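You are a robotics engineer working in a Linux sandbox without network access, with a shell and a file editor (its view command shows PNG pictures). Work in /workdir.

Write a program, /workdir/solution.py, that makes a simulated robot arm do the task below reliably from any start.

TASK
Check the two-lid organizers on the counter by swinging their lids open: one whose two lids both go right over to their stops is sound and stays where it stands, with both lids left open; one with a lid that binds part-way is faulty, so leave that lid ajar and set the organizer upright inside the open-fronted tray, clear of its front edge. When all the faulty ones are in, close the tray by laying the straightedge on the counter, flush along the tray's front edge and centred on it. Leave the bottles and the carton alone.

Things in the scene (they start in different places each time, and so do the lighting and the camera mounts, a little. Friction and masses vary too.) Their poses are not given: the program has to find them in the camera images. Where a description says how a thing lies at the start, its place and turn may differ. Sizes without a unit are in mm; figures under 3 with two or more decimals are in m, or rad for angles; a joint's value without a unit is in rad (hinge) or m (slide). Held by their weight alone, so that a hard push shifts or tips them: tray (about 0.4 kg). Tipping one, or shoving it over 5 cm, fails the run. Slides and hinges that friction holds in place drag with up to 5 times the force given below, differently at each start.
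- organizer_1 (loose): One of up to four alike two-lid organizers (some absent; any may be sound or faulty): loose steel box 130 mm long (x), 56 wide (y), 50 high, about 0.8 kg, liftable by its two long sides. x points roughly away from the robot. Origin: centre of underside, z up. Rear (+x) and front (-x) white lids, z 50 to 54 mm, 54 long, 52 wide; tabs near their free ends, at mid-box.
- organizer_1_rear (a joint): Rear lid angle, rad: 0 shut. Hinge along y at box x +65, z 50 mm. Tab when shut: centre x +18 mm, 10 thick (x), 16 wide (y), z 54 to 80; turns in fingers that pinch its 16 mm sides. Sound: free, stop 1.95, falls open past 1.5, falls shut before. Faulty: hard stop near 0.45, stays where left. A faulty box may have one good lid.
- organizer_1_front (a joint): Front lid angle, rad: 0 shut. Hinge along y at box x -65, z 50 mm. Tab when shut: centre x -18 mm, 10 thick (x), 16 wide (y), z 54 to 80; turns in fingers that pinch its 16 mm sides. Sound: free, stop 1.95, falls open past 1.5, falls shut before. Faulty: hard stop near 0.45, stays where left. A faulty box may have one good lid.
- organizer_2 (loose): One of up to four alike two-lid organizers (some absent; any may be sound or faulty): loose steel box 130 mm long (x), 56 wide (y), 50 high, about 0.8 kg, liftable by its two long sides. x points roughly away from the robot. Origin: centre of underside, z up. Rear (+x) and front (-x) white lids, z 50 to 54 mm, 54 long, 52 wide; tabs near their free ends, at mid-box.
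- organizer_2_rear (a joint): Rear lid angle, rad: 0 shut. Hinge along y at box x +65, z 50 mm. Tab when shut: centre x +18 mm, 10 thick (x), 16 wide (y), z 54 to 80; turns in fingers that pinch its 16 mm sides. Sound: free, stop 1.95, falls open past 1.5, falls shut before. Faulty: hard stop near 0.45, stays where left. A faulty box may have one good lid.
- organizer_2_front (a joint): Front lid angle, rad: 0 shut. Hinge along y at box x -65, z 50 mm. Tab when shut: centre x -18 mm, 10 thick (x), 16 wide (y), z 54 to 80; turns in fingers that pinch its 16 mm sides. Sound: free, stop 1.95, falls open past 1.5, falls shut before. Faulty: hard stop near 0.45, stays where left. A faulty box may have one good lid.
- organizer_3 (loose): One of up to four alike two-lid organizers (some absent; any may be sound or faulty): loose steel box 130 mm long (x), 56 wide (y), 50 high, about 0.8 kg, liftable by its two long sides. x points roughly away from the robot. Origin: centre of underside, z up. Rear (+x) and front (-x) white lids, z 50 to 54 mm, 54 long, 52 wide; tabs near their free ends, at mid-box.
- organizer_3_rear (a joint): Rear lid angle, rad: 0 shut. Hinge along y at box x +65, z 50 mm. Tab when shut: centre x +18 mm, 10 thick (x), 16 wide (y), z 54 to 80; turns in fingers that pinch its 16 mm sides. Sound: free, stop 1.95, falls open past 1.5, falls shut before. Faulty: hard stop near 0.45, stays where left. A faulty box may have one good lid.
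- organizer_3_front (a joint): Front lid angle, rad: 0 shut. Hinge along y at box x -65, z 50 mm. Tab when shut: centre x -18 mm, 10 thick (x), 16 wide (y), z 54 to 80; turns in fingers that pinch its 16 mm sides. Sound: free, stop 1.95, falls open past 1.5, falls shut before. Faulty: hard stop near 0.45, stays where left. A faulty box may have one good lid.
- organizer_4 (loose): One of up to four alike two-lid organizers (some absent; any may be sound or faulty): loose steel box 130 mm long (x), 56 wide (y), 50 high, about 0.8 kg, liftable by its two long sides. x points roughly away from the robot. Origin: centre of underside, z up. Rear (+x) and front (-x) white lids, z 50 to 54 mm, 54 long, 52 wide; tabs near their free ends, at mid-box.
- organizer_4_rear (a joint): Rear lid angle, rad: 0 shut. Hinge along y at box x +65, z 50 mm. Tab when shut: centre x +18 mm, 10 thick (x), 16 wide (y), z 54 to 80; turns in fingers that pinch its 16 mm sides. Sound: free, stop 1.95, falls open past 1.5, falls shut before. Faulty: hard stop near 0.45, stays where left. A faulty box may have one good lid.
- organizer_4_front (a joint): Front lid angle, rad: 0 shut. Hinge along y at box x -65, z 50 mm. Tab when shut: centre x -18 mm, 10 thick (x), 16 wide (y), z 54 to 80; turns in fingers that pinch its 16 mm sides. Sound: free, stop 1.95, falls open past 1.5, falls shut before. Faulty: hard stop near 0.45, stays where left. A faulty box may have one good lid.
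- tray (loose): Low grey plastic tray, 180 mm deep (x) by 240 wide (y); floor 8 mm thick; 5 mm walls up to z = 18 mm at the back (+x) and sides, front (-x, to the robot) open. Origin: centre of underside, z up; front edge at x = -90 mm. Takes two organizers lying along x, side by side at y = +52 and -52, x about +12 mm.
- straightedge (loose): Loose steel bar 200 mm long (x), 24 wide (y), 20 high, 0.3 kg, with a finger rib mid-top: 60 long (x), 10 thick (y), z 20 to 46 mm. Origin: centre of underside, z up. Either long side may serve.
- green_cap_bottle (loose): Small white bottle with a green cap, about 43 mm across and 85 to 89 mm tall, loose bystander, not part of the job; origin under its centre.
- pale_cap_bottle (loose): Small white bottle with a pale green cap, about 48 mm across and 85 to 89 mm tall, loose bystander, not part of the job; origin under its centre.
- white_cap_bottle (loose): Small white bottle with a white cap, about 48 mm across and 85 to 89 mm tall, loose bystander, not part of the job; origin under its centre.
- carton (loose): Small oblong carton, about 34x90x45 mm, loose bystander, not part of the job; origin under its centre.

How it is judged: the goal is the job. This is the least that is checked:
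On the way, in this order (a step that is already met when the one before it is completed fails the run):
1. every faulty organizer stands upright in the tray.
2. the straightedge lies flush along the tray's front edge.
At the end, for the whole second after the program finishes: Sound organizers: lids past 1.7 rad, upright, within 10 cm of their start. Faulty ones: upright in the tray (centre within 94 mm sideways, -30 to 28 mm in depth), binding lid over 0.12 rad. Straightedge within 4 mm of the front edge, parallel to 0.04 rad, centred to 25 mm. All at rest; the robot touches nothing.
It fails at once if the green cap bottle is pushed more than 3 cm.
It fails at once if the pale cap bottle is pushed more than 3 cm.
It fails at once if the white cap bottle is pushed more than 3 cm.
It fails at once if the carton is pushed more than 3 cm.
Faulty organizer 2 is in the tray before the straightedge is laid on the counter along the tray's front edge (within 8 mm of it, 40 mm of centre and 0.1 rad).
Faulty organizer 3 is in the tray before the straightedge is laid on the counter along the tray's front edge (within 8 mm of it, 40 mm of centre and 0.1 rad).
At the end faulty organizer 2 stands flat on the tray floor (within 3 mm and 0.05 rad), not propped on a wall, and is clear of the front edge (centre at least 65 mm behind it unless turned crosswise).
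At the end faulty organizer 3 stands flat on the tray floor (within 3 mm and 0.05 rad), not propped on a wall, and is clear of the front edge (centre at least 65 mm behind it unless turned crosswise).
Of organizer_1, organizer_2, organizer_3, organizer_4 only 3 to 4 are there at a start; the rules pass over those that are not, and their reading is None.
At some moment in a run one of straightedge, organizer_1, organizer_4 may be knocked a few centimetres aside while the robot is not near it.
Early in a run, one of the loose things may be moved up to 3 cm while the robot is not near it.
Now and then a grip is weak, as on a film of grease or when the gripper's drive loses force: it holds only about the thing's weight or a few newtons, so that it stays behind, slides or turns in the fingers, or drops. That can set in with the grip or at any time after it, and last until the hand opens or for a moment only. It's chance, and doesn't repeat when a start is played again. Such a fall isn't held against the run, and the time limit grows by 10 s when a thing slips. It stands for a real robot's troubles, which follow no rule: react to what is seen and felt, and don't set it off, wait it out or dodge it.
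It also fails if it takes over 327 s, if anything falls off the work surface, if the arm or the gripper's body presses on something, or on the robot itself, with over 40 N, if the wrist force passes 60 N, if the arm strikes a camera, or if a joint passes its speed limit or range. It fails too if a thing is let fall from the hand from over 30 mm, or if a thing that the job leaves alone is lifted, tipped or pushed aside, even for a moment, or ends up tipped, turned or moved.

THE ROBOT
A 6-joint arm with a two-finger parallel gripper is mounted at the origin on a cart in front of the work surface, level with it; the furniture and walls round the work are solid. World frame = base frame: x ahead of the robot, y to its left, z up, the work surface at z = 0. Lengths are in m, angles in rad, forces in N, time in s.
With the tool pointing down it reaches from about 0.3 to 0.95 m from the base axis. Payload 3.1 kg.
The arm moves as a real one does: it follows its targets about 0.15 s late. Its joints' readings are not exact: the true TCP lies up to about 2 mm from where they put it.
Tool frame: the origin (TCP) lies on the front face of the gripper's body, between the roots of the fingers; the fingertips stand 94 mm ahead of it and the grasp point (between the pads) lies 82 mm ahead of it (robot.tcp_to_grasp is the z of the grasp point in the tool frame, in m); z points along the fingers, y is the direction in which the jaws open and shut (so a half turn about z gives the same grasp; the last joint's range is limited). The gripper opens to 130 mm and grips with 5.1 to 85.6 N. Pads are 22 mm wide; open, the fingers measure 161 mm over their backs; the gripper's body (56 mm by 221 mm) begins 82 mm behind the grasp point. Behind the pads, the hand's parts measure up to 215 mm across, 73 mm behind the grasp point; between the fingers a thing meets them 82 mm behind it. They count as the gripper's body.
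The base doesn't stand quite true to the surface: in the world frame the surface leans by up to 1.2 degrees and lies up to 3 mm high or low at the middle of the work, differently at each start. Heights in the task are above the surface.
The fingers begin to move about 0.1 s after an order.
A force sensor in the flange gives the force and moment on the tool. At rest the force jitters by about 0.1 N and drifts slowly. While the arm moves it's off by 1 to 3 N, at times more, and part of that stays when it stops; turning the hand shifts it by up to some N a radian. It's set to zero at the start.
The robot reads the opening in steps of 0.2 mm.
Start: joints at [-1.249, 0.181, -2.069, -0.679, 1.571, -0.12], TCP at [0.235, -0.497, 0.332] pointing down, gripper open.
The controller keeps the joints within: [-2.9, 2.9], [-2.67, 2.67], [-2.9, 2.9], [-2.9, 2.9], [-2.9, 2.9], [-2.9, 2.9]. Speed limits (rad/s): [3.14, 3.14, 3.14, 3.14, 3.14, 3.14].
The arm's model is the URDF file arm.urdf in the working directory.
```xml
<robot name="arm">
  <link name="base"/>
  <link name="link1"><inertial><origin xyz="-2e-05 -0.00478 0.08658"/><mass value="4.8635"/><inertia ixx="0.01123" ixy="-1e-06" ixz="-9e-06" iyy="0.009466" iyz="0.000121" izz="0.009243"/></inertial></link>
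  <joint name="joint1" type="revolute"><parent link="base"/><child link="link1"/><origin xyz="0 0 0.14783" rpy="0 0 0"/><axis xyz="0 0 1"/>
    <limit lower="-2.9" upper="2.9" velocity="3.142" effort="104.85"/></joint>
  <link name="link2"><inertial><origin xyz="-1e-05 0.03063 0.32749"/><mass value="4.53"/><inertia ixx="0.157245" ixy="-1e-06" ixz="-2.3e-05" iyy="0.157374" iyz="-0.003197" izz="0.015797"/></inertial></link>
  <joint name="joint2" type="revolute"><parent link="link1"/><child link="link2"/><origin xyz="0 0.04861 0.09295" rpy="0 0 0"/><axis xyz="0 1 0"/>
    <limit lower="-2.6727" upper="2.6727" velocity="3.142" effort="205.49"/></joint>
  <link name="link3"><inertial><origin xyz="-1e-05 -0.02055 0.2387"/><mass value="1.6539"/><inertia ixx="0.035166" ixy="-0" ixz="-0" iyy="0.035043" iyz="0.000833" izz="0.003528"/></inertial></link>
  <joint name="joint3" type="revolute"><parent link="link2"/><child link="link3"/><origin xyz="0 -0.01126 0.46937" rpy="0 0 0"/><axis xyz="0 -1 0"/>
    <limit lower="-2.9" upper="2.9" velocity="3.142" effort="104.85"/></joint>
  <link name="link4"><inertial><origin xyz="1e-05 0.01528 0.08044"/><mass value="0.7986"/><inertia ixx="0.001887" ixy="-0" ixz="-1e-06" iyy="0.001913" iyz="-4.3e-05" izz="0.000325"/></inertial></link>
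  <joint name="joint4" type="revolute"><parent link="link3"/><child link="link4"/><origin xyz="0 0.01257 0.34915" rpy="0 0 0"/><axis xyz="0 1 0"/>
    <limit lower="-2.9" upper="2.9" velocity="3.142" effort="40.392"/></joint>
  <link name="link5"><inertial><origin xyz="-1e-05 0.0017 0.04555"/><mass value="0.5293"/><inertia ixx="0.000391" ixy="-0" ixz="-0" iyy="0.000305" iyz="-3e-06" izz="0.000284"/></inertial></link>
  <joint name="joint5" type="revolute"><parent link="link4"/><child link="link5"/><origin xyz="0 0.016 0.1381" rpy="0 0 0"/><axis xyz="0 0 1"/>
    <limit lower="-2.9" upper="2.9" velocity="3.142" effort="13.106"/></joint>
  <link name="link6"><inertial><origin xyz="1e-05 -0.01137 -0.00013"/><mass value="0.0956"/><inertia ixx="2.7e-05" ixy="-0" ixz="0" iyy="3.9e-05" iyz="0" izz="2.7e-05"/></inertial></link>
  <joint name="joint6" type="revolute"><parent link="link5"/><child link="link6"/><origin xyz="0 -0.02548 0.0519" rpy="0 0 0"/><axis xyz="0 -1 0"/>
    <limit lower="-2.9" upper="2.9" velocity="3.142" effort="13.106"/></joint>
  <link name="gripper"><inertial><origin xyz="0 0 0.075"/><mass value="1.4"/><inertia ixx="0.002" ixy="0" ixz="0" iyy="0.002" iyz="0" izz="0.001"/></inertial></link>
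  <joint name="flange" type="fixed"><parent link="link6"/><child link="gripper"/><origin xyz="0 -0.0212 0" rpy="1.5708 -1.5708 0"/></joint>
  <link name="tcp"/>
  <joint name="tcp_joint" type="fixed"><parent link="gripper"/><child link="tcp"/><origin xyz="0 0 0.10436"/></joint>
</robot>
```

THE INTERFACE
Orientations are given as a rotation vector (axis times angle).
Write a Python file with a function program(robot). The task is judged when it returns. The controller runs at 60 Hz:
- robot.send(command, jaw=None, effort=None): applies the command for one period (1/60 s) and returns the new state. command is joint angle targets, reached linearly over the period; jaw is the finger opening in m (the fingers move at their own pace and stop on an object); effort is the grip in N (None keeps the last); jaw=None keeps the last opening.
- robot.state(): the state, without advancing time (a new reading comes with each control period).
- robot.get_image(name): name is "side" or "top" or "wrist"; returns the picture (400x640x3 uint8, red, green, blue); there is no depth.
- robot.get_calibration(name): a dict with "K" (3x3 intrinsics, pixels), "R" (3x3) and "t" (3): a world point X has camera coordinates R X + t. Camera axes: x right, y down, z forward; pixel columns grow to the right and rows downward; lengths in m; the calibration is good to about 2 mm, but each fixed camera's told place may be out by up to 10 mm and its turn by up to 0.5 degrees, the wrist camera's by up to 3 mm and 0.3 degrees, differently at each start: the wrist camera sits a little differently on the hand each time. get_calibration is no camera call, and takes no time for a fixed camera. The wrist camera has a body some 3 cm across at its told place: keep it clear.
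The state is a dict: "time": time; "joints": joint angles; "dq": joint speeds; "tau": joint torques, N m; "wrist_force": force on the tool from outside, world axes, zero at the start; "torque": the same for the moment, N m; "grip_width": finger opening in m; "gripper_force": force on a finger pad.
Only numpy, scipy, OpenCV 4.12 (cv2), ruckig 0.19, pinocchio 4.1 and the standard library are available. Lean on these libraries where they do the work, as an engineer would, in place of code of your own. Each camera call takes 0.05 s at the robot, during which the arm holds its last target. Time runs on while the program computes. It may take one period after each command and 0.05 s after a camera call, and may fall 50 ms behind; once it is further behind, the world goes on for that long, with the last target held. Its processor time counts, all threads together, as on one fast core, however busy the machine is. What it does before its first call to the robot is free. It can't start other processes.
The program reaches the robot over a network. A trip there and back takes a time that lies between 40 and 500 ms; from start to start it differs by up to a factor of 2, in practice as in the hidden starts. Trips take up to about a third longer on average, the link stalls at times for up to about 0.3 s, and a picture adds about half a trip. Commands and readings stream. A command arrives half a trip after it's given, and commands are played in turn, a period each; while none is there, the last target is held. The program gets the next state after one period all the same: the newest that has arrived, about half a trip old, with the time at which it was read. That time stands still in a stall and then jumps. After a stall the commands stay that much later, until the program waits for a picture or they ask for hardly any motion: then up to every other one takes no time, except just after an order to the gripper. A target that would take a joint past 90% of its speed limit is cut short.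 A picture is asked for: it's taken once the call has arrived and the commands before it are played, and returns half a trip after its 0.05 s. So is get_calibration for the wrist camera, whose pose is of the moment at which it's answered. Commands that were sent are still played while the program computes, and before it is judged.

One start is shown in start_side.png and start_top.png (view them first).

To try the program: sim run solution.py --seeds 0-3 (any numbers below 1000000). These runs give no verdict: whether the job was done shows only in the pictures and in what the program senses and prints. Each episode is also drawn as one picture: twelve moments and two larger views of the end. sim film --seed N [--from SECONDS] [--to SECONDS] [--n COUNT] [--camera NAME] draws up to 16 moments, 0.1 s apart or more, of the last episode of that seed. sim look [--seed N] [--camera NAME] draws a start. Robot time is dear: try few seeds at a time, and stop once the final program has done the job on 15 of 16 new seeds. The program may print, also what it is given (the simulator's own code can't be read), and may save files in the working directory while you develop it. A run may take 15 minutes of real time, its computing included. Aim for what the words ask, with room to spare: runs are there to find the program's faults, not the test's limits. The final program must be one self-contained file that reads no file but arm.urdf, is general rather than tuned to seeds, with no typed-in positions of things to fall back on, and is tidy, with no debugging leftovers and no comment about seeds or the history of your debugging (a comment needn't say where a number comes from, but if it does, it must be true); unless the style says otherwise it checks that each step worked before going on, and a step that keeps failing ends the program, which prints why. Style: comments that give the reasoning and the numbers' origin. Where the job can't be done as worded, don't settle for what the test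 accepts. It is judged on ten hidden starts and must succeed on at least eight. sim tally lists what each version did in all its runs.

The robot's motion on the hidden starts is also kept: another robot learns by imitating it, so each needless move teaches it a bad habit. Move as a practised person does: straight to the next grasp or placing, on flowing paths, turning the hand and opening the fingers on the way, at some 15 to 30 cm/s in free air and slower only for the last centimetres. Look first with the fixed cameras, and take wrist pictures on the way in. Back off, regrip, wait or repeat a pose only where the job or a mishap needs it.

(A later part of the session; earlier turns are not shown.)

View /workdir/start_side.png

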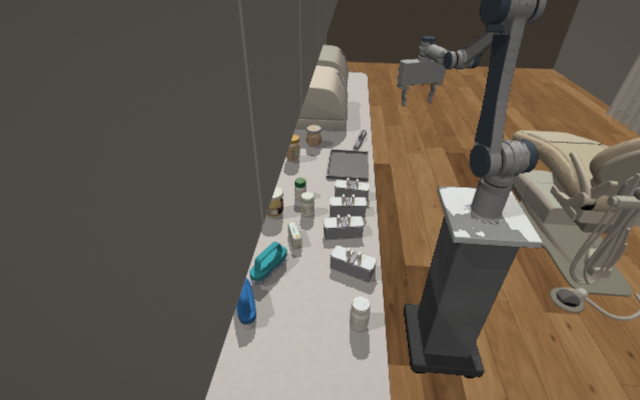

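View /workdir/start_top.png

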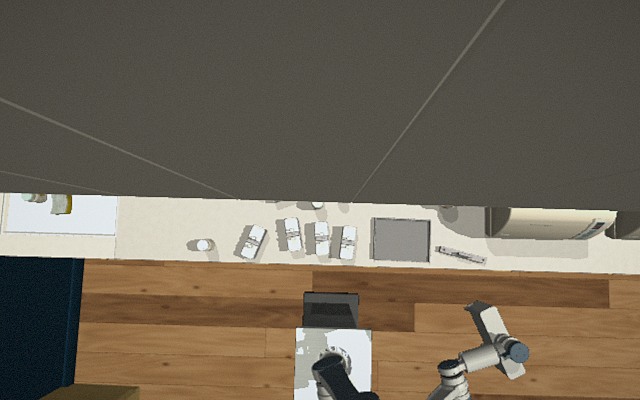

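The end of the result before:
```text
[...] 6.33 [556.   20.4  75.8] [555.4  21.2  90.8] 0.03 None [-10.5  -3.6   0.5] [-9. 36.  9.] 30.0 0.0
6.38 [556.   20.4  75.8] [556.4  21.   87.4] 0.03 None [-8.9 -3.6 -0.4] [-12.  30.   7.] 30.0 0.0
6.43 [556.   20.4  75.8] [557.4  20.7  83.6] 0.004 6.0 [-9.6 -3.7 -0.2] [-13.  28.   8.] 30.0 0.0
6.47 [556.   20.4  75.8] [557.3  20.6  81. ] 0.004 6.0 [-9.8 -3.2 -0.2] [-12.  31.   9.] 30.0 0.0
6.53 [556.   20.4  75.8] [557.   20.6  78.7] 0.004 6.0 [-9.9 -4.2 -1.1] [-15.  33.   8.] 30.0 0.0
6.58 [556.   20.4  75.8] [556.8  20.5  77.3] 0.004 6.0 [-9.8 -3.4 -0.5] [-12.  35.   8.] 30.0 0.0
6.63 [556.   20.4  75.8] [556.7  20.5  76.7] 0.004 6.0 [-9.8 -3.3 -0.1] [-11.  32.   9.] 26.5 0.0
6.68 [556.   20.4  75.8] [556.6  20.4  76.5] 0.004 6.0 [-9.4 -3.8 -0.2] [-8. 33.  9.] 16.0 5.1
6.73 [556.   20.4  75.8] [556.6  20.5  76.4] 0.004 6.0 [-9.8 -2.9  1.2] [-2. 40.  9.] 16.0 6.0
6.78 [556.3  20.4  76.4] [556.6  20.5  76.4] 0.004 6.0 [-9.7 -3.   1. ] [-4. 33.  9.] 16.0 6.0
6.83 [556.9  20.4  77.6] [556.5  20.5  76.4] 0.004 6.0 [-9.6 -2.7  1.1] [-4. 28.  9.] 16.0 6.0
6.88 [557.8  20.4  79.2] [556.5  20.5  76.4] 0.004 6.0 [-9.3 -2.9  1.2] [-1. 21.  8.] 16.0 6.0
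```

```bash
cd /workdir; python3 - <<'E'
s=open('src.py').read()
i=s.index("# ---------------------------------------------------------------------------------- the job")
s=s[:i]+'''# ---------------------------------------------------------------------------------- the job

TRIES = 4
FOUND = 0.5       # support from which a thing counts as seen
HOVER = 0.155     # grasp point's height for travel and pictures; open lids reach 104 mm, bottles 89
OVERVIEW = 0.25   # for a wider picture, with the wrist still under the wall cabinets (about 0.6 m up)
BUMP = 12.0       # N upward on the hand: the fingers have come down on something

TAB_WIDTH, TAB_JAW = 16 * MM, 30 * MM
TAB_EFFORT = 5.1  # the lightest grip, since the tab has to turn between the pads
TAB_PIVOT = np.array([47, 0, 22.5]) * MM    # in the lid's frame: the middle of the pads' hold on the tab
TAB_RISE = 3.5 * MM    # grasp point above that pivot: the fingers' corners then clear the lid by 4 mm
# A lid is led slowly to FEEL_TO, and on to LET_GO_AT once the arm has passed PAST_BIND unhindered.
PAST_BIND, FEEL_TO, LET_GO_AT = 0.62, 0.70, 1.88
# At a bound lid the hand starts to lift one end of the 0.8 kg box, which was measured to pull it
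# down by 5.5 to 7 N; turning a free lid's tab between the pads was measured at up to 3 N.
BIND_FORCE = 4.0
AJAR = 0.25       # a sound lid falls shut, so one that is seen standing at this angle binds

# Fingertips 26 mm up: over the tray's walls and the bar's body, and the hand's body over open lids.
GRASP_HEIGHT = 38 * MM
BOX_WIDTH, BOX_JAW, RIB_WIDTH, RIB_JAW = 56 * MM, 66 * MM, 10 * MM, 28 * MM
CARRY_EFFORT = 25.0
HIGH_CARRY, LOW_CARRY = 0.12, 0.035    # a carried thing's underside: over open lids, or over the tray's walls
TRAY_FLOOR, TRAY_FRONT = 8 * MM, -90 * MM
SLOT_X, SLOT_Y = 11 * MM, 56 * MM      # 4 mm wider than the task's places, to leave the hand room between
FLUSH_X = TRAY_FRONT - 12 * MM


def overhang(first, second):
    """Area (mm2) by which the open lids of one organizer would stand over another, or its finger room."""
    def rectangle(box, x, y):
        return cv2.convexHull((transform(box.pose, grid((-x, x), (-y, y), (0,)) * MM)[:, :2] / MM).astype('f4'))
    lids = [rectangle(first, 92, 28), rectangle(first, 114, 10)]
    room = [rectangle(second, 65, 30), rectangle(second, 15, 52)]
    return sum(cv2.intersectConvexConvex(a, b)[0] for a, b in itertools.product(lids, room))


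class Job:
    def __init__(self, robot):
        self.robot = robot
        self.fixed = [self.fixed_view('side'), self.fixed_view('top')]
        self.arm, self.counter = Arm(robot), Counter()
        self.tray = Thing('the tray', TRAY)
        self.bar = Thing('the straightedge', STRAIGHTEDGE)
        self.boxes, self.in_tray = [], []

    # ------------------------------------------------------------------------------ finding things

    def fixed_view(self, name):
        calibration = self.robot.get_calibration(name)
        return View(self.robot.get_image(name), calibration['K'], camera_pose(calibration))

    def survey(self):
        """Rough poses of everything, from the pictures taken before the arm moves."""
        score, self.tray.pose = survey(self.fixed, TRAY, spread(0.3, 0.06), 1)[0]
        print('tray', score)  #DEV
        if score < 0.6:
            raise Failed('the fixed cameras show no tray')
        shut = {FRONT: SHUT, REAR: SHUT}
        found = survey(self.fixed, Thing('', ORGANIZER, lids=shut).shape(), spread(0.72, 0.12), 4,
                       [(self.tray.pose, (0.10, 0.13))])
        print('boxes', [(round(float(s), 2), np.round(hand_pose(p), 3).tolist()) for s, p in found])  #DEV
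        self.boxes = [Thing(f'the organizer from y = {pose.translation[1]:+.2f}', ORGANIZER, pose, dict(shut))
                      for n, (score, pose) in enumerate(found) if n < 3 or score > 0.58]
        # The thin bar is easily confused with other long edges, so the wrist picture has a say too.
        view = self.arm.first_view
        taken = [(self.tray.pose, (0.13, 0.14))] + [(box.pose, (0.10, 0.06)) for box in self.boxes]
        found = survey(self.fixed + [view], STRAIGHTEDGE, np.arange(0, np.pi, 0.09), 3, taken)
        print('bar', [(round(float(s), 2), np.round(hand_pose(p), 3).tolist()) for s, p in found])  #DEV
        fits = (locate(view, self.bar, pose, [], 0.04, 0.1) for _, pose in found)
        self.bar.pose = next((pose for support, pose in fits if support > 0.65), found[0][1])

    def order(self):
        """Work along the row, but never let open lids stand over an organizer still to be handled."""
        def cost(boxes):
            stops = [self.tray.pose.translation] + [box.pose.translation for box in boxes]
            travel = np.linalg.norm(np.diff(stops, axis=0), axis=1).sum()
            return travel + 0.01 * sum(overhang(a, b) for a, b in itertools.combinations(boxes, 2))
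        return min(itertools.permutations(self.boxes), key=cost)

    def others(self, thing):
        return [other for other in self.boxes + [self.bar] if other is not thing]

    def floor_under(self, thing, pose):
        """Height above the counter of what a thing would stand on at `pose`."""
        x, y, _ = self.tray.pose.actInv(pose.translation)
        return TRAY_FLOOR * (thing is not self.tray and abs(x) < 90 * MM and abs(y) < 120 * MM)

    def resting(self, thing, pose):
        return self.counter.rest(pose, self.floor_under(thing, pose))

    def see(self, view, thing, reach, turn):
        """Update a thing's pose from a wrist picture; False if it does not show where expected."""
        guess = thing.pose if thing.propped else self.resting(thing, thing.pose)
        support, pose = locate(view, thing, guess, self.others(thing), reach, turn, thing.propped)
        print(f"  see {thing.name[4:]} t={self.arm.state['time']:.1f} sup {support:.2f}", np.round(hand_pose(pose) * 1000, 1), 'moved', np.round((hand_pose(pose) - hand_pose(guess)) * 1000, 1))  #DEV
        LOG.append((view, thing.shape(), pose, thing.name))  #DEV
        if support < FOUND:
            return False
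        if not thing.propped:
            # One picture gives depth to about 2 mm only; the counter's plane pools all of them.
            self.counter.add(pose.translation - [0, 0, self.floor_under(thing, pose)])
            pose = view.fit(outline(thing.shape(), pose, view), pose, self.resting(thing, pose),
                            [1, 1, 0.5 * MM, 0.005, 0.005, 1], (1.2, 1, 1))
        thing.pose = pose
        return True

    def hover(self, thing, back=0.04, height=HOVER):
        """Where to stop over a thing: a little back, as the camera sits 65 mm ahead of the fingers."""
        yaw = yaw_of(thing.pose)
        if thing is self.bar:    # either way round will do; 2 rad keeps the last joint in its range
            yaw = min((y for y in yaw + np.pi * np.arange(-1, 2) if abs(y) < 2),
                      key=lambda y: abs(y - self.arm.target[3]))
        if thing.propped:
            height = max(height, thing.pose.translation[2] + HOVER)
        return hand_pose(pose_at(*self.counter.rest(thing.pose).translation, yaw), x=-back, z=height)

    def find(self, thing, reach=0.02, turn=0.15):
        """Look at a thing from where the hand is; search for it if it is not there."""
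        view = self.arm.look()
        return view if self.see(view, thing, reach, turn) else self.search(thing)

    def search(self, thing):
        """Find a thing that has fallen or been shoved. It may have turned, come to lie on
        something, or had its lids thrown shut."""
        self.arm.move(Leg(self.hover(thing, height=OVERVIEW)))
        view, guess, fits = self.arm.look(), self.counter.rest(thing.pose), []
        choices = [dict.fromkeys([angle, SHUT, min(angle, BINDS_AT)]) for angle in thing.lids.values()]
        for height, angles in itertools.product((0.005, 0.035, 0.065), itertools.product(*choices)):
            thing.lids = dict(zip(thing.lids, angles))
            fits.append((*locate(view, thing, pose_at(0, 0, height) * guess, self.others(thing),
                                 0.12, 1.5 if thing is self.bar else 0.9, propped=True), thing.lids))
            print('   search', height, angles, round(fits[-1][0], 2), np.round(hand_pose(fits[-1][1]) * 1000), round(lean_of(fits[-1][1]), 2))  #DEV
            if fits[-1][0] > 0.68:
                break
        support, thing.pose, thing.lids = max(fits, key=lambda fit: fit[0])
        LOG.append((view, thing.shape(), thing.pose, 'search'))  #DEV
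        if support < FOUND - 0.1:
            raise Failed(f'{thing.name} is not to be seen standing anywhere near its last place')
        above = thing.pose.translation[2] - self.resting(thing, thing.pose).translation[2]
        thing.propped = lean_of(thing.pose) > 0.1 or above > 12 * MM
        self.arm.move(Leg(self.hover(thing, 0.055, 0.17)))
        view = self.arm.look()
        if not self.see(view, thing, 0.015, 0.1):
            raise Failed(f'{thing.name} cannot be made out from close by')
        return view

    # ------------------------------------------------------------------------------ lids

    @staticmethod
    def tab_pose(box, end, angle):
        return raised(hand_pose(box.pose, *lid_frame(end, angle).act(TAB_PIVOT)), TAB_RISE)

    def swing(self, box, end, unloaded, limit):
        """Lead the pinched tab round its hinge; returns the angle at which the lid should now stand.
        `unloaded` is the upward force read with the fingers empty, `limit` the pull that means it binds."""
        arm = self.arm
        angles = np.arange(0, OPEN, 0.01)
        generator, now, out = ruckig.Ruckig(1, DT), ruckig.InputParameter(1), ruckig.OutputParameter(1)
        now.current_position, now.target_position = [box.lids[end]], [FEEL_TO]
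        now.max_velocity, now.max_acceleration, now.max_jerk = [0.8], [8.0], [80.0]
        arc, verdict = self.arcs(box, end, angles), None
        for _ in range(round(6 / DT)):
            done = generator.update(now, out) == ruckig.Result.Finished
            out.pass_to_input(now)
            arm.send(self.tab_pose(box, end, out.new_position[0]))
            angle = angles[np.linalg.norm(arc - arm.measured()[:3], axis=1).argmin()]
            pull = unloaded - arm.upward_force(5)
            TRACE[-1].append((arm.state['time'], out.new_position[0], angle, pull, *arm.state['wrist_force'], arm.state['grip_width'], arm.state['gripper_force']))  #DEV
            if not arm.holds(TAB_WIDTH):
                break
            if verdict != BINDS_AT and BINDS_AT < angle < 1.2 and pull > limit:
                # Go back to the stop, so that the box stands flat again before the fingers open.
                verdict, now.target_position, now.max_velocity = BINDS_AT, [BINDS_AT + 0.02], [1.5]
            elif verdict is None and angle > PAST_BIND:
                verdict, now.target_position, now.max_velocity = OPEN, [LET_GO_AT], [2.4]
            elif verdict is not None and done:
                return verdict
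        return SHUT

    @staticmethod
    def arcs(box, end, angles):
        x, _, z = TAB_PIVOT
        cos, sin = np.cos(angles), np.sin(angles)
        hinge = box.pose * lid_frame(end, 0)
        return transform(hinge, np.column_stack([x * cos - z * sin, 0 * cos, x * sin + z * cos + TAB_RISE]))

    def swing_lids(self, box, ends, limit):
        """Swing these lids in turn, and end where the camera sees the whole organizer."""
        arm, lift = self.arm, []
        arm.jaw = TAB_JAW
        for end in ends:
            tab = self.tab_pose(box, end, box.lids[end])
            TRACE.append([])  #DEV
            if self.come_down(*lift, Leg(raised(tab, 0.05 if lift else 0.02), blend=0.6), Leg(tab, 0.1)):
                unloaded = arm.upward_force(12)
                if arm.grip(TAB_WIDTH, TAB_EFFORT):
                    box.lids[end] = self.swing(box, end, unloaded, limit)
                    print('  swing', end, box.lids[end], 'pulls', [round(float(np.mean([t[3] for t in TRACE[-1] if a < t[2] <= b and t[1] > t[2] - .03] or [0])), 1) for a, b in ((.1, .3), (.3, .45), (.45, .55), (.55, .7), (.7, 1.2))], 'max', round(max([t[3] for t in TRACE[-1] if .45 < t[2] < 1.2] or [0]), 1))  #DEV
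                arm.release(TAB_JAW)
            # Up and a little outward, as an open lid leans towards the fingers.
            x = box.pose.actInv(arm.target[:3])[0]
            lift = [Leg(hand_pose(box.pose, x + end * 5 * MM, 0, 0.135))]
        arm.move(*lift, Leg(self.hover(box, 0.055, 0.17)))

    def read_lids(self, view, box):
        expected, box.lids = box.lids, {end: lid_angle(view, box, end) for end in box.lids}
        print('  lids', box.lids)  #DEV
        if any(abs(box.lids[end] - expected[end]) > 0.2 for end in expected):
            self.see(view, box, 0.01, 0.05)

    def open_lids(self, box, ends):
        """Swing each of these lids until it is seen either at its stop or standing ajar."""
        for attempt in range(TRIES + 1):
            shut = [end for end in ends if box.lids[end] < AJAR]
            if not shut:
                return
            if attempt < TRIES:
                # A lid that seemed to bind but fell shut was only stiff to turn: pull harder next time.
                self.swing_lids(box, shut, BIND_FORCE + 0.4 * attempt)
                self.read_lids(self.find(box), box)
        raise Failed(f'a lid of {box.name} does not stay open or ajar')

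    def check(self, box):
        """Test an organizer and return the ends whose lids bind. Both are tried, as both may bind;
        the rear one first, which leaves the hand where the camera sees the result."""
        self.arm.jaw = TAB_JAW
        self.arm.move(Leg(self.hover(box)))
        self.read_lids(self.find(box, 0.07, 0.5), box)
        self.open_lids(box, [REAR, FRONT])
        return [end for end in (REAR, FRONT) if box.lids[end] != OPEN]

    # ------------------------------------------------------------------------------ carrying

    def come_down(self, *legs):
        """Move in to a grasp; False if the fingers land on something instead."""
        free = self.arm.upward_force(8)
        if self.arm.move(*legs, until=lambda: self.arm.upward_force(2) - free > BUMP):
            print('  BUMP')  #DEV
            self.arm.move(Leg(raised(self.arm.measured(), 0.01)))
            return False
        return True

    def pick(self, thing, width, jaw):
        """Grasp a thing at its middle; returns the hand's pose, or None after a miss."""
        arm = self.arm
        grasp = np.append(thing.pose.act(np.array([0, 0, GRASP_HEIGHT])), self.hover(thing)[3])
        arm.jaw = jaw + 0.05 * lean_of(thing.pose) * thing.propped    # a leaning thing is wider
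        # Straight down from above the tabs and open lids.
        lined_up = [Leg(raised(grasp, 0.08))] if thing.lids else []
        if self.come_down(*lined_up, Leg(raised(grasp, 0.025)), Leg(grasp, SLOW)) and arm.grip(width, CARRY_EFFORT):
            return grasp
        self.let_go(thing, jaw)
        return None

    def carry(self, thing, width, *legs):
        """Move with a thing in hand; False if it was lost on the way. Either way its pose is kept up."""
        arm = self.arm
        lost = arm.move(*legs, until=lambda: not arm.holds(width))
        print('  LOST', np.round(arm.measured(), 3)) if lost else 0  #DEV
        where = arm.measured() if lost else arm.target
        thing.pose, thing.propped = pose_at(*raised(where, -GRASP_HEIGHT)), False
        return not lost

    def set_down(self, thing, width, weight, goal, *approach):
        """Lower a thing until the hand no longer bears its `weight` (N); False if it was lost first."""
        arm = self.arm
        hanging = arm.upward_force(8)
        TRACE.append([])  #DEV

        def unburdened():
            TRACE[-1].append((arm.state['time'], arm.target[2] - goal[2], arm.measured()[2] - goal[2], *arm.state['wrist_force'], arm.state['grip_width'], arm.state['gripper_force']))  #DEV
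            low = arm.measured()[2] < goal[2] + 0.028    # it cannot hang lower than the pads are long
            return (low and arm.upward_force(2) - hanging > weight) or not arm.holds(width)

        touched = (arm.move(*approach, Leg(raised(goal, 4 * MM), SLOW), Leg(raised(goal, -2 * MM), CREEP),
                            until=unburdened) or arm.settle(unburdened))
        print('  set down', touched, np.round((arm.measured() - goal) * 1000, 1))  #DEV
        held = arm.holds(width)
        if touched and held:    # the commands have run on ahead of the readings: take back the excess
            arm.move(Leg(np.r_[arm.target[:2], arm.measured()[2], arm.target[3]], SLOW))
        thing.pose = pose_at(*raised(arm.target if held else arm.measured(), -GRASP_HEIGHT))
        return held

    def let_go(self, thing, jaw):
        """Open the fingers, and go straight up to where the camera sees the thing."""
        arm = self.arm
        arm.release(jaw)
        over = self.hover(thing, 0.055, 0.18)
        arm.move(Leg(np.r_[arm.target[:2], max(over[2] - 0.035, arm.target[2]), arm.target[3]]), Leg(over))

    def tray_in_sight(self):
        """Fix the tray's pose from the hover above it. It may have been moved since the survey."""
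        if not any(self.see(self.arm.look(), self.tray, reach, 0.25) for reach in (0.06, 0.09)):
            raise Failed('the tray is not to be seen')

    # ------------------------------------------------------------------------------ the tray

    def is_stowed(self, box):
        """Flat on the tray's floor, well clear of its front edge, and leaving the other half free."""
        x, y, _ = transform(self.tray.pose.inverse() * box.pose, ORGANIZER[0].corners()).T / MM
        print('  in tray', np.round(hand_pose(self.tray.pose.actInv(box.pose)) * 1000, 1))  #DEV
        room = self.in_tray or np.abs(y).min() > 10 and y.min() * y.max() > 0
        return not box.propped and -75 < x.min() and x.max() < 85 and np.abs(y).max() < 113 and room

    def stow(self, box):
        """One attempt at taking an organizer to its place; ends with a picture of where it is."""
        grasp = self.pick(box, BOX_WIDTH, BOX_JAW)
        if grasp is None:
            return self.find(box)
        # The first goes to the far side, so that the second need not be carried over it.
        beside = (self.in_tray or [box])[0].pose.translation
        y = -np.sign(self.tray.pose.actInv(beside)[1]) * SLOT_Y
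        if not self.in_tray and self.floor_under(box, box.pose):
            y = -y
        over = hand_pose(self.counter.rest(self.tray.pose), SLOT_X, y, HIGH_CARRY + GRASP_HEIGHT)
        up = np.r_[grasp[:2], max(over[2], grasp[2] + 0.05) + 5 * MM, grasp[3]]
        if self.carry(box, BOX_WIDTH, Leg(up), Leg(over, blend=0.8)):
            self.tray_in_sight()
            goal = hand_pose(self.tray.pose, SLOT_X, y, TRAY_FLOOR + GRASP_HEIGHT)
            if self.set_down(box, BOX_WIDTH, 7.0, goal, Leg(raised(goal, 0.09)), Leg(raised(goal, 0.02))):
                self.let_go(box, BOX_JAW)
                return self.find(box)
        return self.recover(box, grasp)

    def recover(self, thing, grasp):
        """Find a thing that has left the hand. If it never left the counter it is where it was."""
        print(f'{thing.name} slipped from the fingers')
        self.arm.jaw = TAB_JAW    # narrow fingers hide less of the picture
        if np.linalg.norm(thing.pose.translation[:2] - grasp[:2]) < 0.01:
            self.arm.move(Leg(self.hover(thing, 0.055, 0.17)))
            return self.find(thing, 0.04, 0.4)
        self.dropped_at.append(thing.pose.translation[:2].copy())
        return self.search(thing)

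    def put_in_tray(self, box, binding):
        if len(self.in_tray) == 2:
            raise Failed('a third organizer is faulty, and the tray takes only two')
        for _ in range(TRIES):
            view = self.stow(box)
            self.read_lids(view, box)
            if self.floor_under(box, box.pose):
                self.see(view, self.tray, 0.02, 0.1)    # a fall may have shifted it
            if self.is_stowed(box):
                self.open_lids(box, binding)            # or jolted a binding lid shut
                self.in_tray.append(box)
                return
        raise Failed(f'{box.name} could not be set in the tray')

    def is_flush(self):
        x, y, _, yaw = hand_pose(self.tray.pose.inverse() * self.bar.pose)
        print('  bar', np.round([(x - FLUSH_X) * 1000, y * 1000, wrap(yaw - np.pi / 2, np.pi) * 1000], 1))  #DEV
        return (not self.bar.propped and abs(x - FLUSH_X) < 2.5 * MM and abs(y) < 15 * MM
                and abs(wrap(yaw - np.pi / 2, np.pi)) < 0.025)

    def way_is_clear(self, start, goal):
        """Whether the bar and the fingers on it pass every organizer by 1 cm between two hand poses."""
        points = np.vstack([grid(spread(100, 10), (-12, 12), (0, 20)), grid((-30, 0, 30), (0,), (46,)),
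                            grid((-11, 11), (-22, 0, 22), range(26, 112, 14))]) * MM - [0, 0, GRASP_HEIGHT]
        swept = np.vstack([transform(pose_at(*pose), points) for pose in np.linspace(start, goal, 40)])
        return not any((np.abs(transform(b.pose.inverse(), swept)) < b.half + 0.01).all(1).any()
                       for box in self.boxes for b in placed(box.shape(), box.pose))

    def lay_bar(self):
        """One attempt at laying the straightedge; ends with a picture of where it is."""
        arm, bar = self.arm, self.bar
        grasp = self.pick(bar, RIB_WIDTH, RIB_JAW)
        if grasp is None:
            return self.find(bar)
        turn = np.copysign(np.pi / 2, grasp[3] - yaw_of(self.tray.pose))

        def at(gap, height=0.0):
            return hand_pose(self.counter.rest(self.tray.pose), FLUSH_X - gap, 0, GRASP_HEIGHT + height, turn)

        # An open front lid juts up to 13 mm past the tray's edge, so from high up the bar comes down 22 mm out.
        gap, height = 8 * MM, LOW_CARRY
        if bar.propped or not self.way_is_clear(raised(grasp, LOW_CARRY), at(gap, height)):
            gap, height = 22 * MM if any(box.lids[FRONT] == OPEN for box in self.in_tray) else gap, HIGH_CARRY
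        print('  carry', gap, height)  #DEV
        up = np.r_[grasp[:2], max(at(gap, height)[2], grasp[2] + LOW_CARRY), grasp[3]]
        if self.carry(bar, RIB_WIDTH, Leg(up), Leg(at(gap, height), blend=0.8)):
            self.tray_in_sight()
            down = [Leg(at(gap, LOW_CARRY))] if height == HIGH_CARRY else []
            if self.set_down(bar, RIB_WIDTH, 3.0, at(3 * MM), *down, Leg(at(3 * MM, 0.02))):
                # Slide it to 1 mm past the edge as seen, so that it touches whichever way the sight errs.
                flush = np.r_[at(-MM)[:2], arm.target[2] + 0.5 * MM, at(0)[3]]
                if self.carry(bar, RIB_WIDTH, Leg(flush, CREEP)):
                    self.let_go(bar, RIB_JAW)
                    return self.find(bar)
        return self.recover(bar, grasp)

    def close_tray(self):
        self.arm.jaw = RIB_JAW
        self.arm.move(Leg(self.hover(self.bar)))
        self.find(self.bar, 0.08, 0.6)
        for _ in range(TRIES):
            view = self.lay_bar()
            if np.linalg.norm(self.bar.pose.translation - self.tray.pose.translation) < 0.15:
                self.see(view, self.tray, 0.01, 0.05)
            if self.is_flush():
                return
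        raise Failed('the straightedge could not be laid flush')

    def run(self):
        self.dropped_at = []
        self.survey()
        for box in self.order():
            binding = self.check(box)
            print(box.name, 'is faulty' if binding else 'is sound')
            if binding:
                self.put_in_tray(box, binding)
        self.close_tray()


def program(robot):
    cv2.setNumThreads(1)    # processor time counts for all threads together
    try:
        Job(robot).run()
        print('done')
    except Failed as reason:
        print('stopped:', reason)
'''
s=s.replace("    lids: dict = field(default_factory=dict)    # angle of each lid, by its end\n","    lids: dict = field(default_factory=dict)    # angle of each lid, by its end\n    propped: bool = False                       # lying on something after a fall\n")
s=s.replace("reach, turn, lean=0.008):","reach, turn, propped=False):").replace("[1, 1, 0.01, lean, lean, 1], (2.5, 2, 1.4, 1, 1, 1))","sigma, reaches)")
s=s.replace("    found = []\n    for _, start","""    sigma = [1, 1, 0.03, 0.3, 0.3, 1] if propped else [1, 1, 0.01, 0.008, 0.008, 1]
    reaches = (5, 4, 3) * propped + (2.5, 2, 1.4, 1, 1, 1)
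    found = []
    for _, start""")
s=s.replace("""    def force(self):
        return np.array(self.state['wrist_force'])
""","""    def upward_force(self, readings):
        \"\"\"Mean of the last few readings; of the sensor's axes the vertical one wanders least.\"\"\"
        return np.mean(self.lifts[-readings:])
""").replace("        self.jaw = self.effort = None\n","        self.jaw = self.effort = None\n        self.lifts = [self.state['wrist_force'][2]]\n").replace("effort=self.effort)\n","effort=self.effort)\n        self.lifts.append(self.state['wrist_force'][2])\n")
s=s.replace("np.arange(0.40, 0.76","np.arange(0.44, 0.76")
i=s.index("def lid_angle");j=s.index("# ---------------------------------------------------------------------------------- the arm")
s=s[:i]+'''def lid_angle(view, box, end):
    """The angle at which a lid best matches the picture: shut, ajar or at its stop.
    Only edges parallel to the hinge count, since the others slide along themselves as it turns."""
    body, supports = placed(box.body, box.pose), {}
    for angle in [*np.arange(0, 0.61, 0.04), OPEN]:
        edges = outline(lid_shape(end, angle), box.pose, view, body, piece_px=6)
        step = np.abs(edges.stop - edges.start)
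        off_hinge = np.linalg.norm(edges.start[:, ::2] - lid_frame(end, 0).translation[::2], axis=1) > 0.02
        keep = (step[:, 1] > step[:, 0] + step[:, 2]) & off_hinge
        supports[angle] = view.support(Outline(edges.start[keep], edges.stop[keep], edges.bright[keep]), box.pose)
    print('   lid', end, np.round(np.array(list(supports.values())) * 100).astype(int))  #DEV
    return max(supports, key=supports.get)


'''+s[j:]
open('src.py','w').write(s)
E
sh mk.sh; sim run dev.py --seeds 0; python3 show.py 2
```

View /workdir/m.png

```text
seed 0: ran (86.88 s, 4.61 s of it while the program computed)
  peaks (forces smoothed over 0.04 s; joint_speed as a share of its limit): {'wrist_N': 26.49, 'joint_speed': 0.42}
  printed:
    tray 0.95446444
    boxes [(0.88, [0.539, 0.028, 0.0, 0.0]), (0.87, [0.491, 0.436, 0.0, 0.12]), (0.84, [0.563, 0.301, 0.0, 0.48]), (0.83, [0.521, 0.187, 0.0, 0.0])]
    bar [(1.25, [0.494, -0.5, 0.0, 1.26]), (0.86, [0.653, -0.608, 0.0, 0.36]), (0.78, [0.701, 0.004, 0.0, 1.62])]
      see organizer from y = +0.03 t=5.3 sup 0.81 [538.1  21.3  -1.4  10. ] moved [-0.9 -6.7 -1.4 10. ]
       lid -1 [76 52 26 18  7  9  9  4  9 10  5  2  6  3  5  9  0]
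       lid 1 [94 94 67 53 41 23 13 23 21 11  3  2  3 14 11 10  1]
      lids {-1: np.float64(0.0), 1: np.float64(0.0)}
      swing 1 0.45 pulls [0.9, 0.4, 3.3, 7.1, 0.0] max 7.6
      swing -1 0.45 pulls [0.5, 1.8, 2.8, 3.6, 4.5] max 4.8
      see organizer from y = +0.03 t=14.2 sup 0.51 [548.3  20.6  -6.9   1.3] moved [10.2 -0.4 -5.8 -6.4]
       lid -1 [61 28 15 10 13 11 30 36 15  4  2 17 17 12 12 19  1]
       lid 1 [29 32 14  7 27 23 15  9 33 78 35 11  4 18  4  3  0]
      lids {-1: np.float64(0.0), 1: np.float64(0.36)}
      see organizer from y = +0.03 t=14.2 sup 0.76 [549.3  21.3  -2.    6.3] moved [1.  0.5 1.7 5.7]
      swing -1 1.95 pulls [-0.8, -0.8, -1.0, -2.0, -2.3] max -0.8
      see organizer from y = +0.03 t=19.6 sup 0.75 [549.   21.5  -0.3   5. ] moved [-0.2  0.7  2.9  1.4]
       lid -1 [ 1  1  4  3  1  1  1  1  9 16  8 15 16  5  4  5 72]
       lid 1 [32 35 30 19 26  9 13 18 40 85 37 10  4 19  6  5  1]
      lids {-1: 1.95, 1: np.float64(0.36)}
    the organizer from y = +0.03 is faulty
      see tray t=24.1 sup 0.72 [ 593.  -190.9   -3.1 -109.6] moved [-3.  -8.9 -0.8 10.4]
      set down False [-0.  -0.1 -1.7 -0.2]
      see organizer from y = +0.03 t=28.2 sup 0.77 [ 597.5 -247.     3.4 -110.5] moved [-0.3  0.8 -1.6 -2.3]
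       lid -1 [23 16 12 12 13 13 10  6  6  5  4  3 12  5  4  6 81]
       lid 1 [65 66 54 45 30 12 17 26 60 80 28  5  9 19  3  3  1]
      lids {-1: 1.95, 1: np.float64(0.36)}
      see tray t=28.2 sup 0.91 [ 592.2 -191.8   -1.6  -97.4] moved [-0.8 -0.8  2.  10.9]
      in tray [ 10.3 -54.4   6.3 -13. ]
      see organizer from y = +0.19 t=31.0 sup 0.80 [521.  181.6   0.3  -9.5] moved [-0.  -5.4  2.2 -9.5]
       lid -1 [76 56 27  9  5 11 10  4  8  9  4  3  6  6  5  9  0]
       lid 1 [91 91 60 46 35 20 11 24 17  7  2  2  5 17  9  8  1]
      lids {-1: np.float64(0.0), 1: np.float64(0.04)}
      swing 1 1.95 pulls [0.2, -1.0, -1.4, -1.5, -0.9] max 1.7
      swing -1 1.95 pulls [-0.4, -0.5, -0.8, -1.2, -2.1] max -0.5
      see organizer from y = +0.19 t=41.0 sup 0.76 [520.5 181.6   2.4 -10.9] moved [-0.3  0.3  3.4  0. ]
       lid -1 [25 15 11  4  2  2  4 11 16 10 12 11 10 10  4  5 44]
       lid 1 [ 3  1  1  1  1  1  1  2  2  1  1  1  1  2  1 15 78]
      lids {-1: 1.95, 1: 1.95}
    the organizer from y = +0.19 is sound
      see organizer from y = +0.30 t=42.5 sup 0.80 [559.  296.2   2.5 419.5] moved [ -4.   -4.8   1.4 -60.5]
       lid -1 [94 64 35  9  4 12  8  7 13 27  9  7  9 21 11  7  0]
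       lid 1 [76 79 50 44 46 45 28 24 19  5  2  3  6 19 11  9  1]
      lids {-1: np.float64(0.0), 1: np.float64(0.04)}
      swing 1 1.95 pulls [0.5, -0.4, -0.7, 1.1, 0.5] max 3.6
      swing -1 1.95 pulls [-0.4, -0.3, -0.1, -0.8, -2.1] max -0.0
      see organizer from y = +0.30 t=52.2 sup 0.73 [558.4 296.6   3.2 420.6] moved [-0.9  0.7  1.5  1.7]
       lid -1 [15 11  9  6  5  3  4 18  9  5 11  9 15 12  6  9 52]
       lid 1 [ 5  4  5  7  8  7  7 11 10 10  9  6  4  8 26  7 62]
      lids {-1: 1.95, 1: 1.95}
    the organizer from y = +0.30 is sound
      see organizer from y = +0.44 t=53.9 sup 0.81 [489.8 432.3   3.9  82. ] moved [ -1.2  -3.7   0.4 -37.9]
       lid -1 [90 63 28  5  8 18 14 20 33 18  8  3  5  3  4  8  0]
       lid 1 [93 95 66 55 43 26 14 23 20 10  4  4  6 15 10 13  1]
      lids {-1: np.float64(0.0), 1: np.float64(0.04)}
      swing 1 1.95 pulls [-0.4, -0.0, -0.5, -1.0, -0.7] max 1.7
      swing -1 0.45 pulls [3.9, 3.8, 3.8, 6.3, 0.0] max 7.4
      see organizer from y = +0.44 t=62.9 sup 0.64 [486.3 431.6   0.3  53. ] moved [ -3.5  -0.5  -3.3 -29. ]
       lid -1 [30 31 28 19 19  5 14 16 10 25 67 30 11  7 10  4 12]
       lid 1 [ 3  2  2  3  3  4  5  3  2  2  2  3  3  2  3 18 74]
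      lids {-1: np.float64(0.4), 1: 1.95}
    the organizer from y = +0.44 is faulty
      see tray t=68.6 sup 0.70 [ 582.8 -191.7   -2.2  -88.2] moved [-9.4  0.   1.2  9.2]
      set down True [ 0.2 -0.2 -1.2  0.3]
      see organizer from y = +0.44 t=72.8 sup 0.71 [ 597.7 -136.9    4.   -84.1] moved [-0.4  0.5 -1.4  2.1]
       lid -1 [19 28 18  9  9  7 12 12  9 42 63 22 10 17  7  4  5]
       lid 1 [20 12  7  3  1  1  1  1  6 10  6  1  2  3  5  7 75]
      lids {-1: np.float64(0.4), 1: 1.95}
      see tray t=72.8 sup 0.86 [ 592.9 -192.4   -1.7  -97. ] moved [ 10.2  -0.5   1.8 -10.8]
      in tray [-0.8 56.   6.6 11.4]
      see straightedge t=75.5 sup 0.77 [ 449.3 -508.5   -8.6 1272.7] moved [-47.7   4.5  -1.5  -2.1]
      carry 0.022 0.12
      see tray t=80.2 sup 0.81 [ 594.8 -192.4   -6.5  -99.2] moved [ 1.8  0.2 -3.2 -3.4]
      set down True [ 0.7 -0.3 -0.2 -0. ]
      see straightedge t=84.8 sup 0.75 [ 489.4 -181.5   -1.8 1477.3] moved [-3.3  1.7  2.5  4.4]
      see tray t=84.8 sup 0.81 [ 593.  -192.2   -2.4  -96.9] moved [-0.5  0.5  1.1  1. ]
      bar [-2.   0.3  2.2]
    done
    d/r002.pkl
seed 0 drawn, picture: /workdir/pics/film_12_0.png
1 run
```

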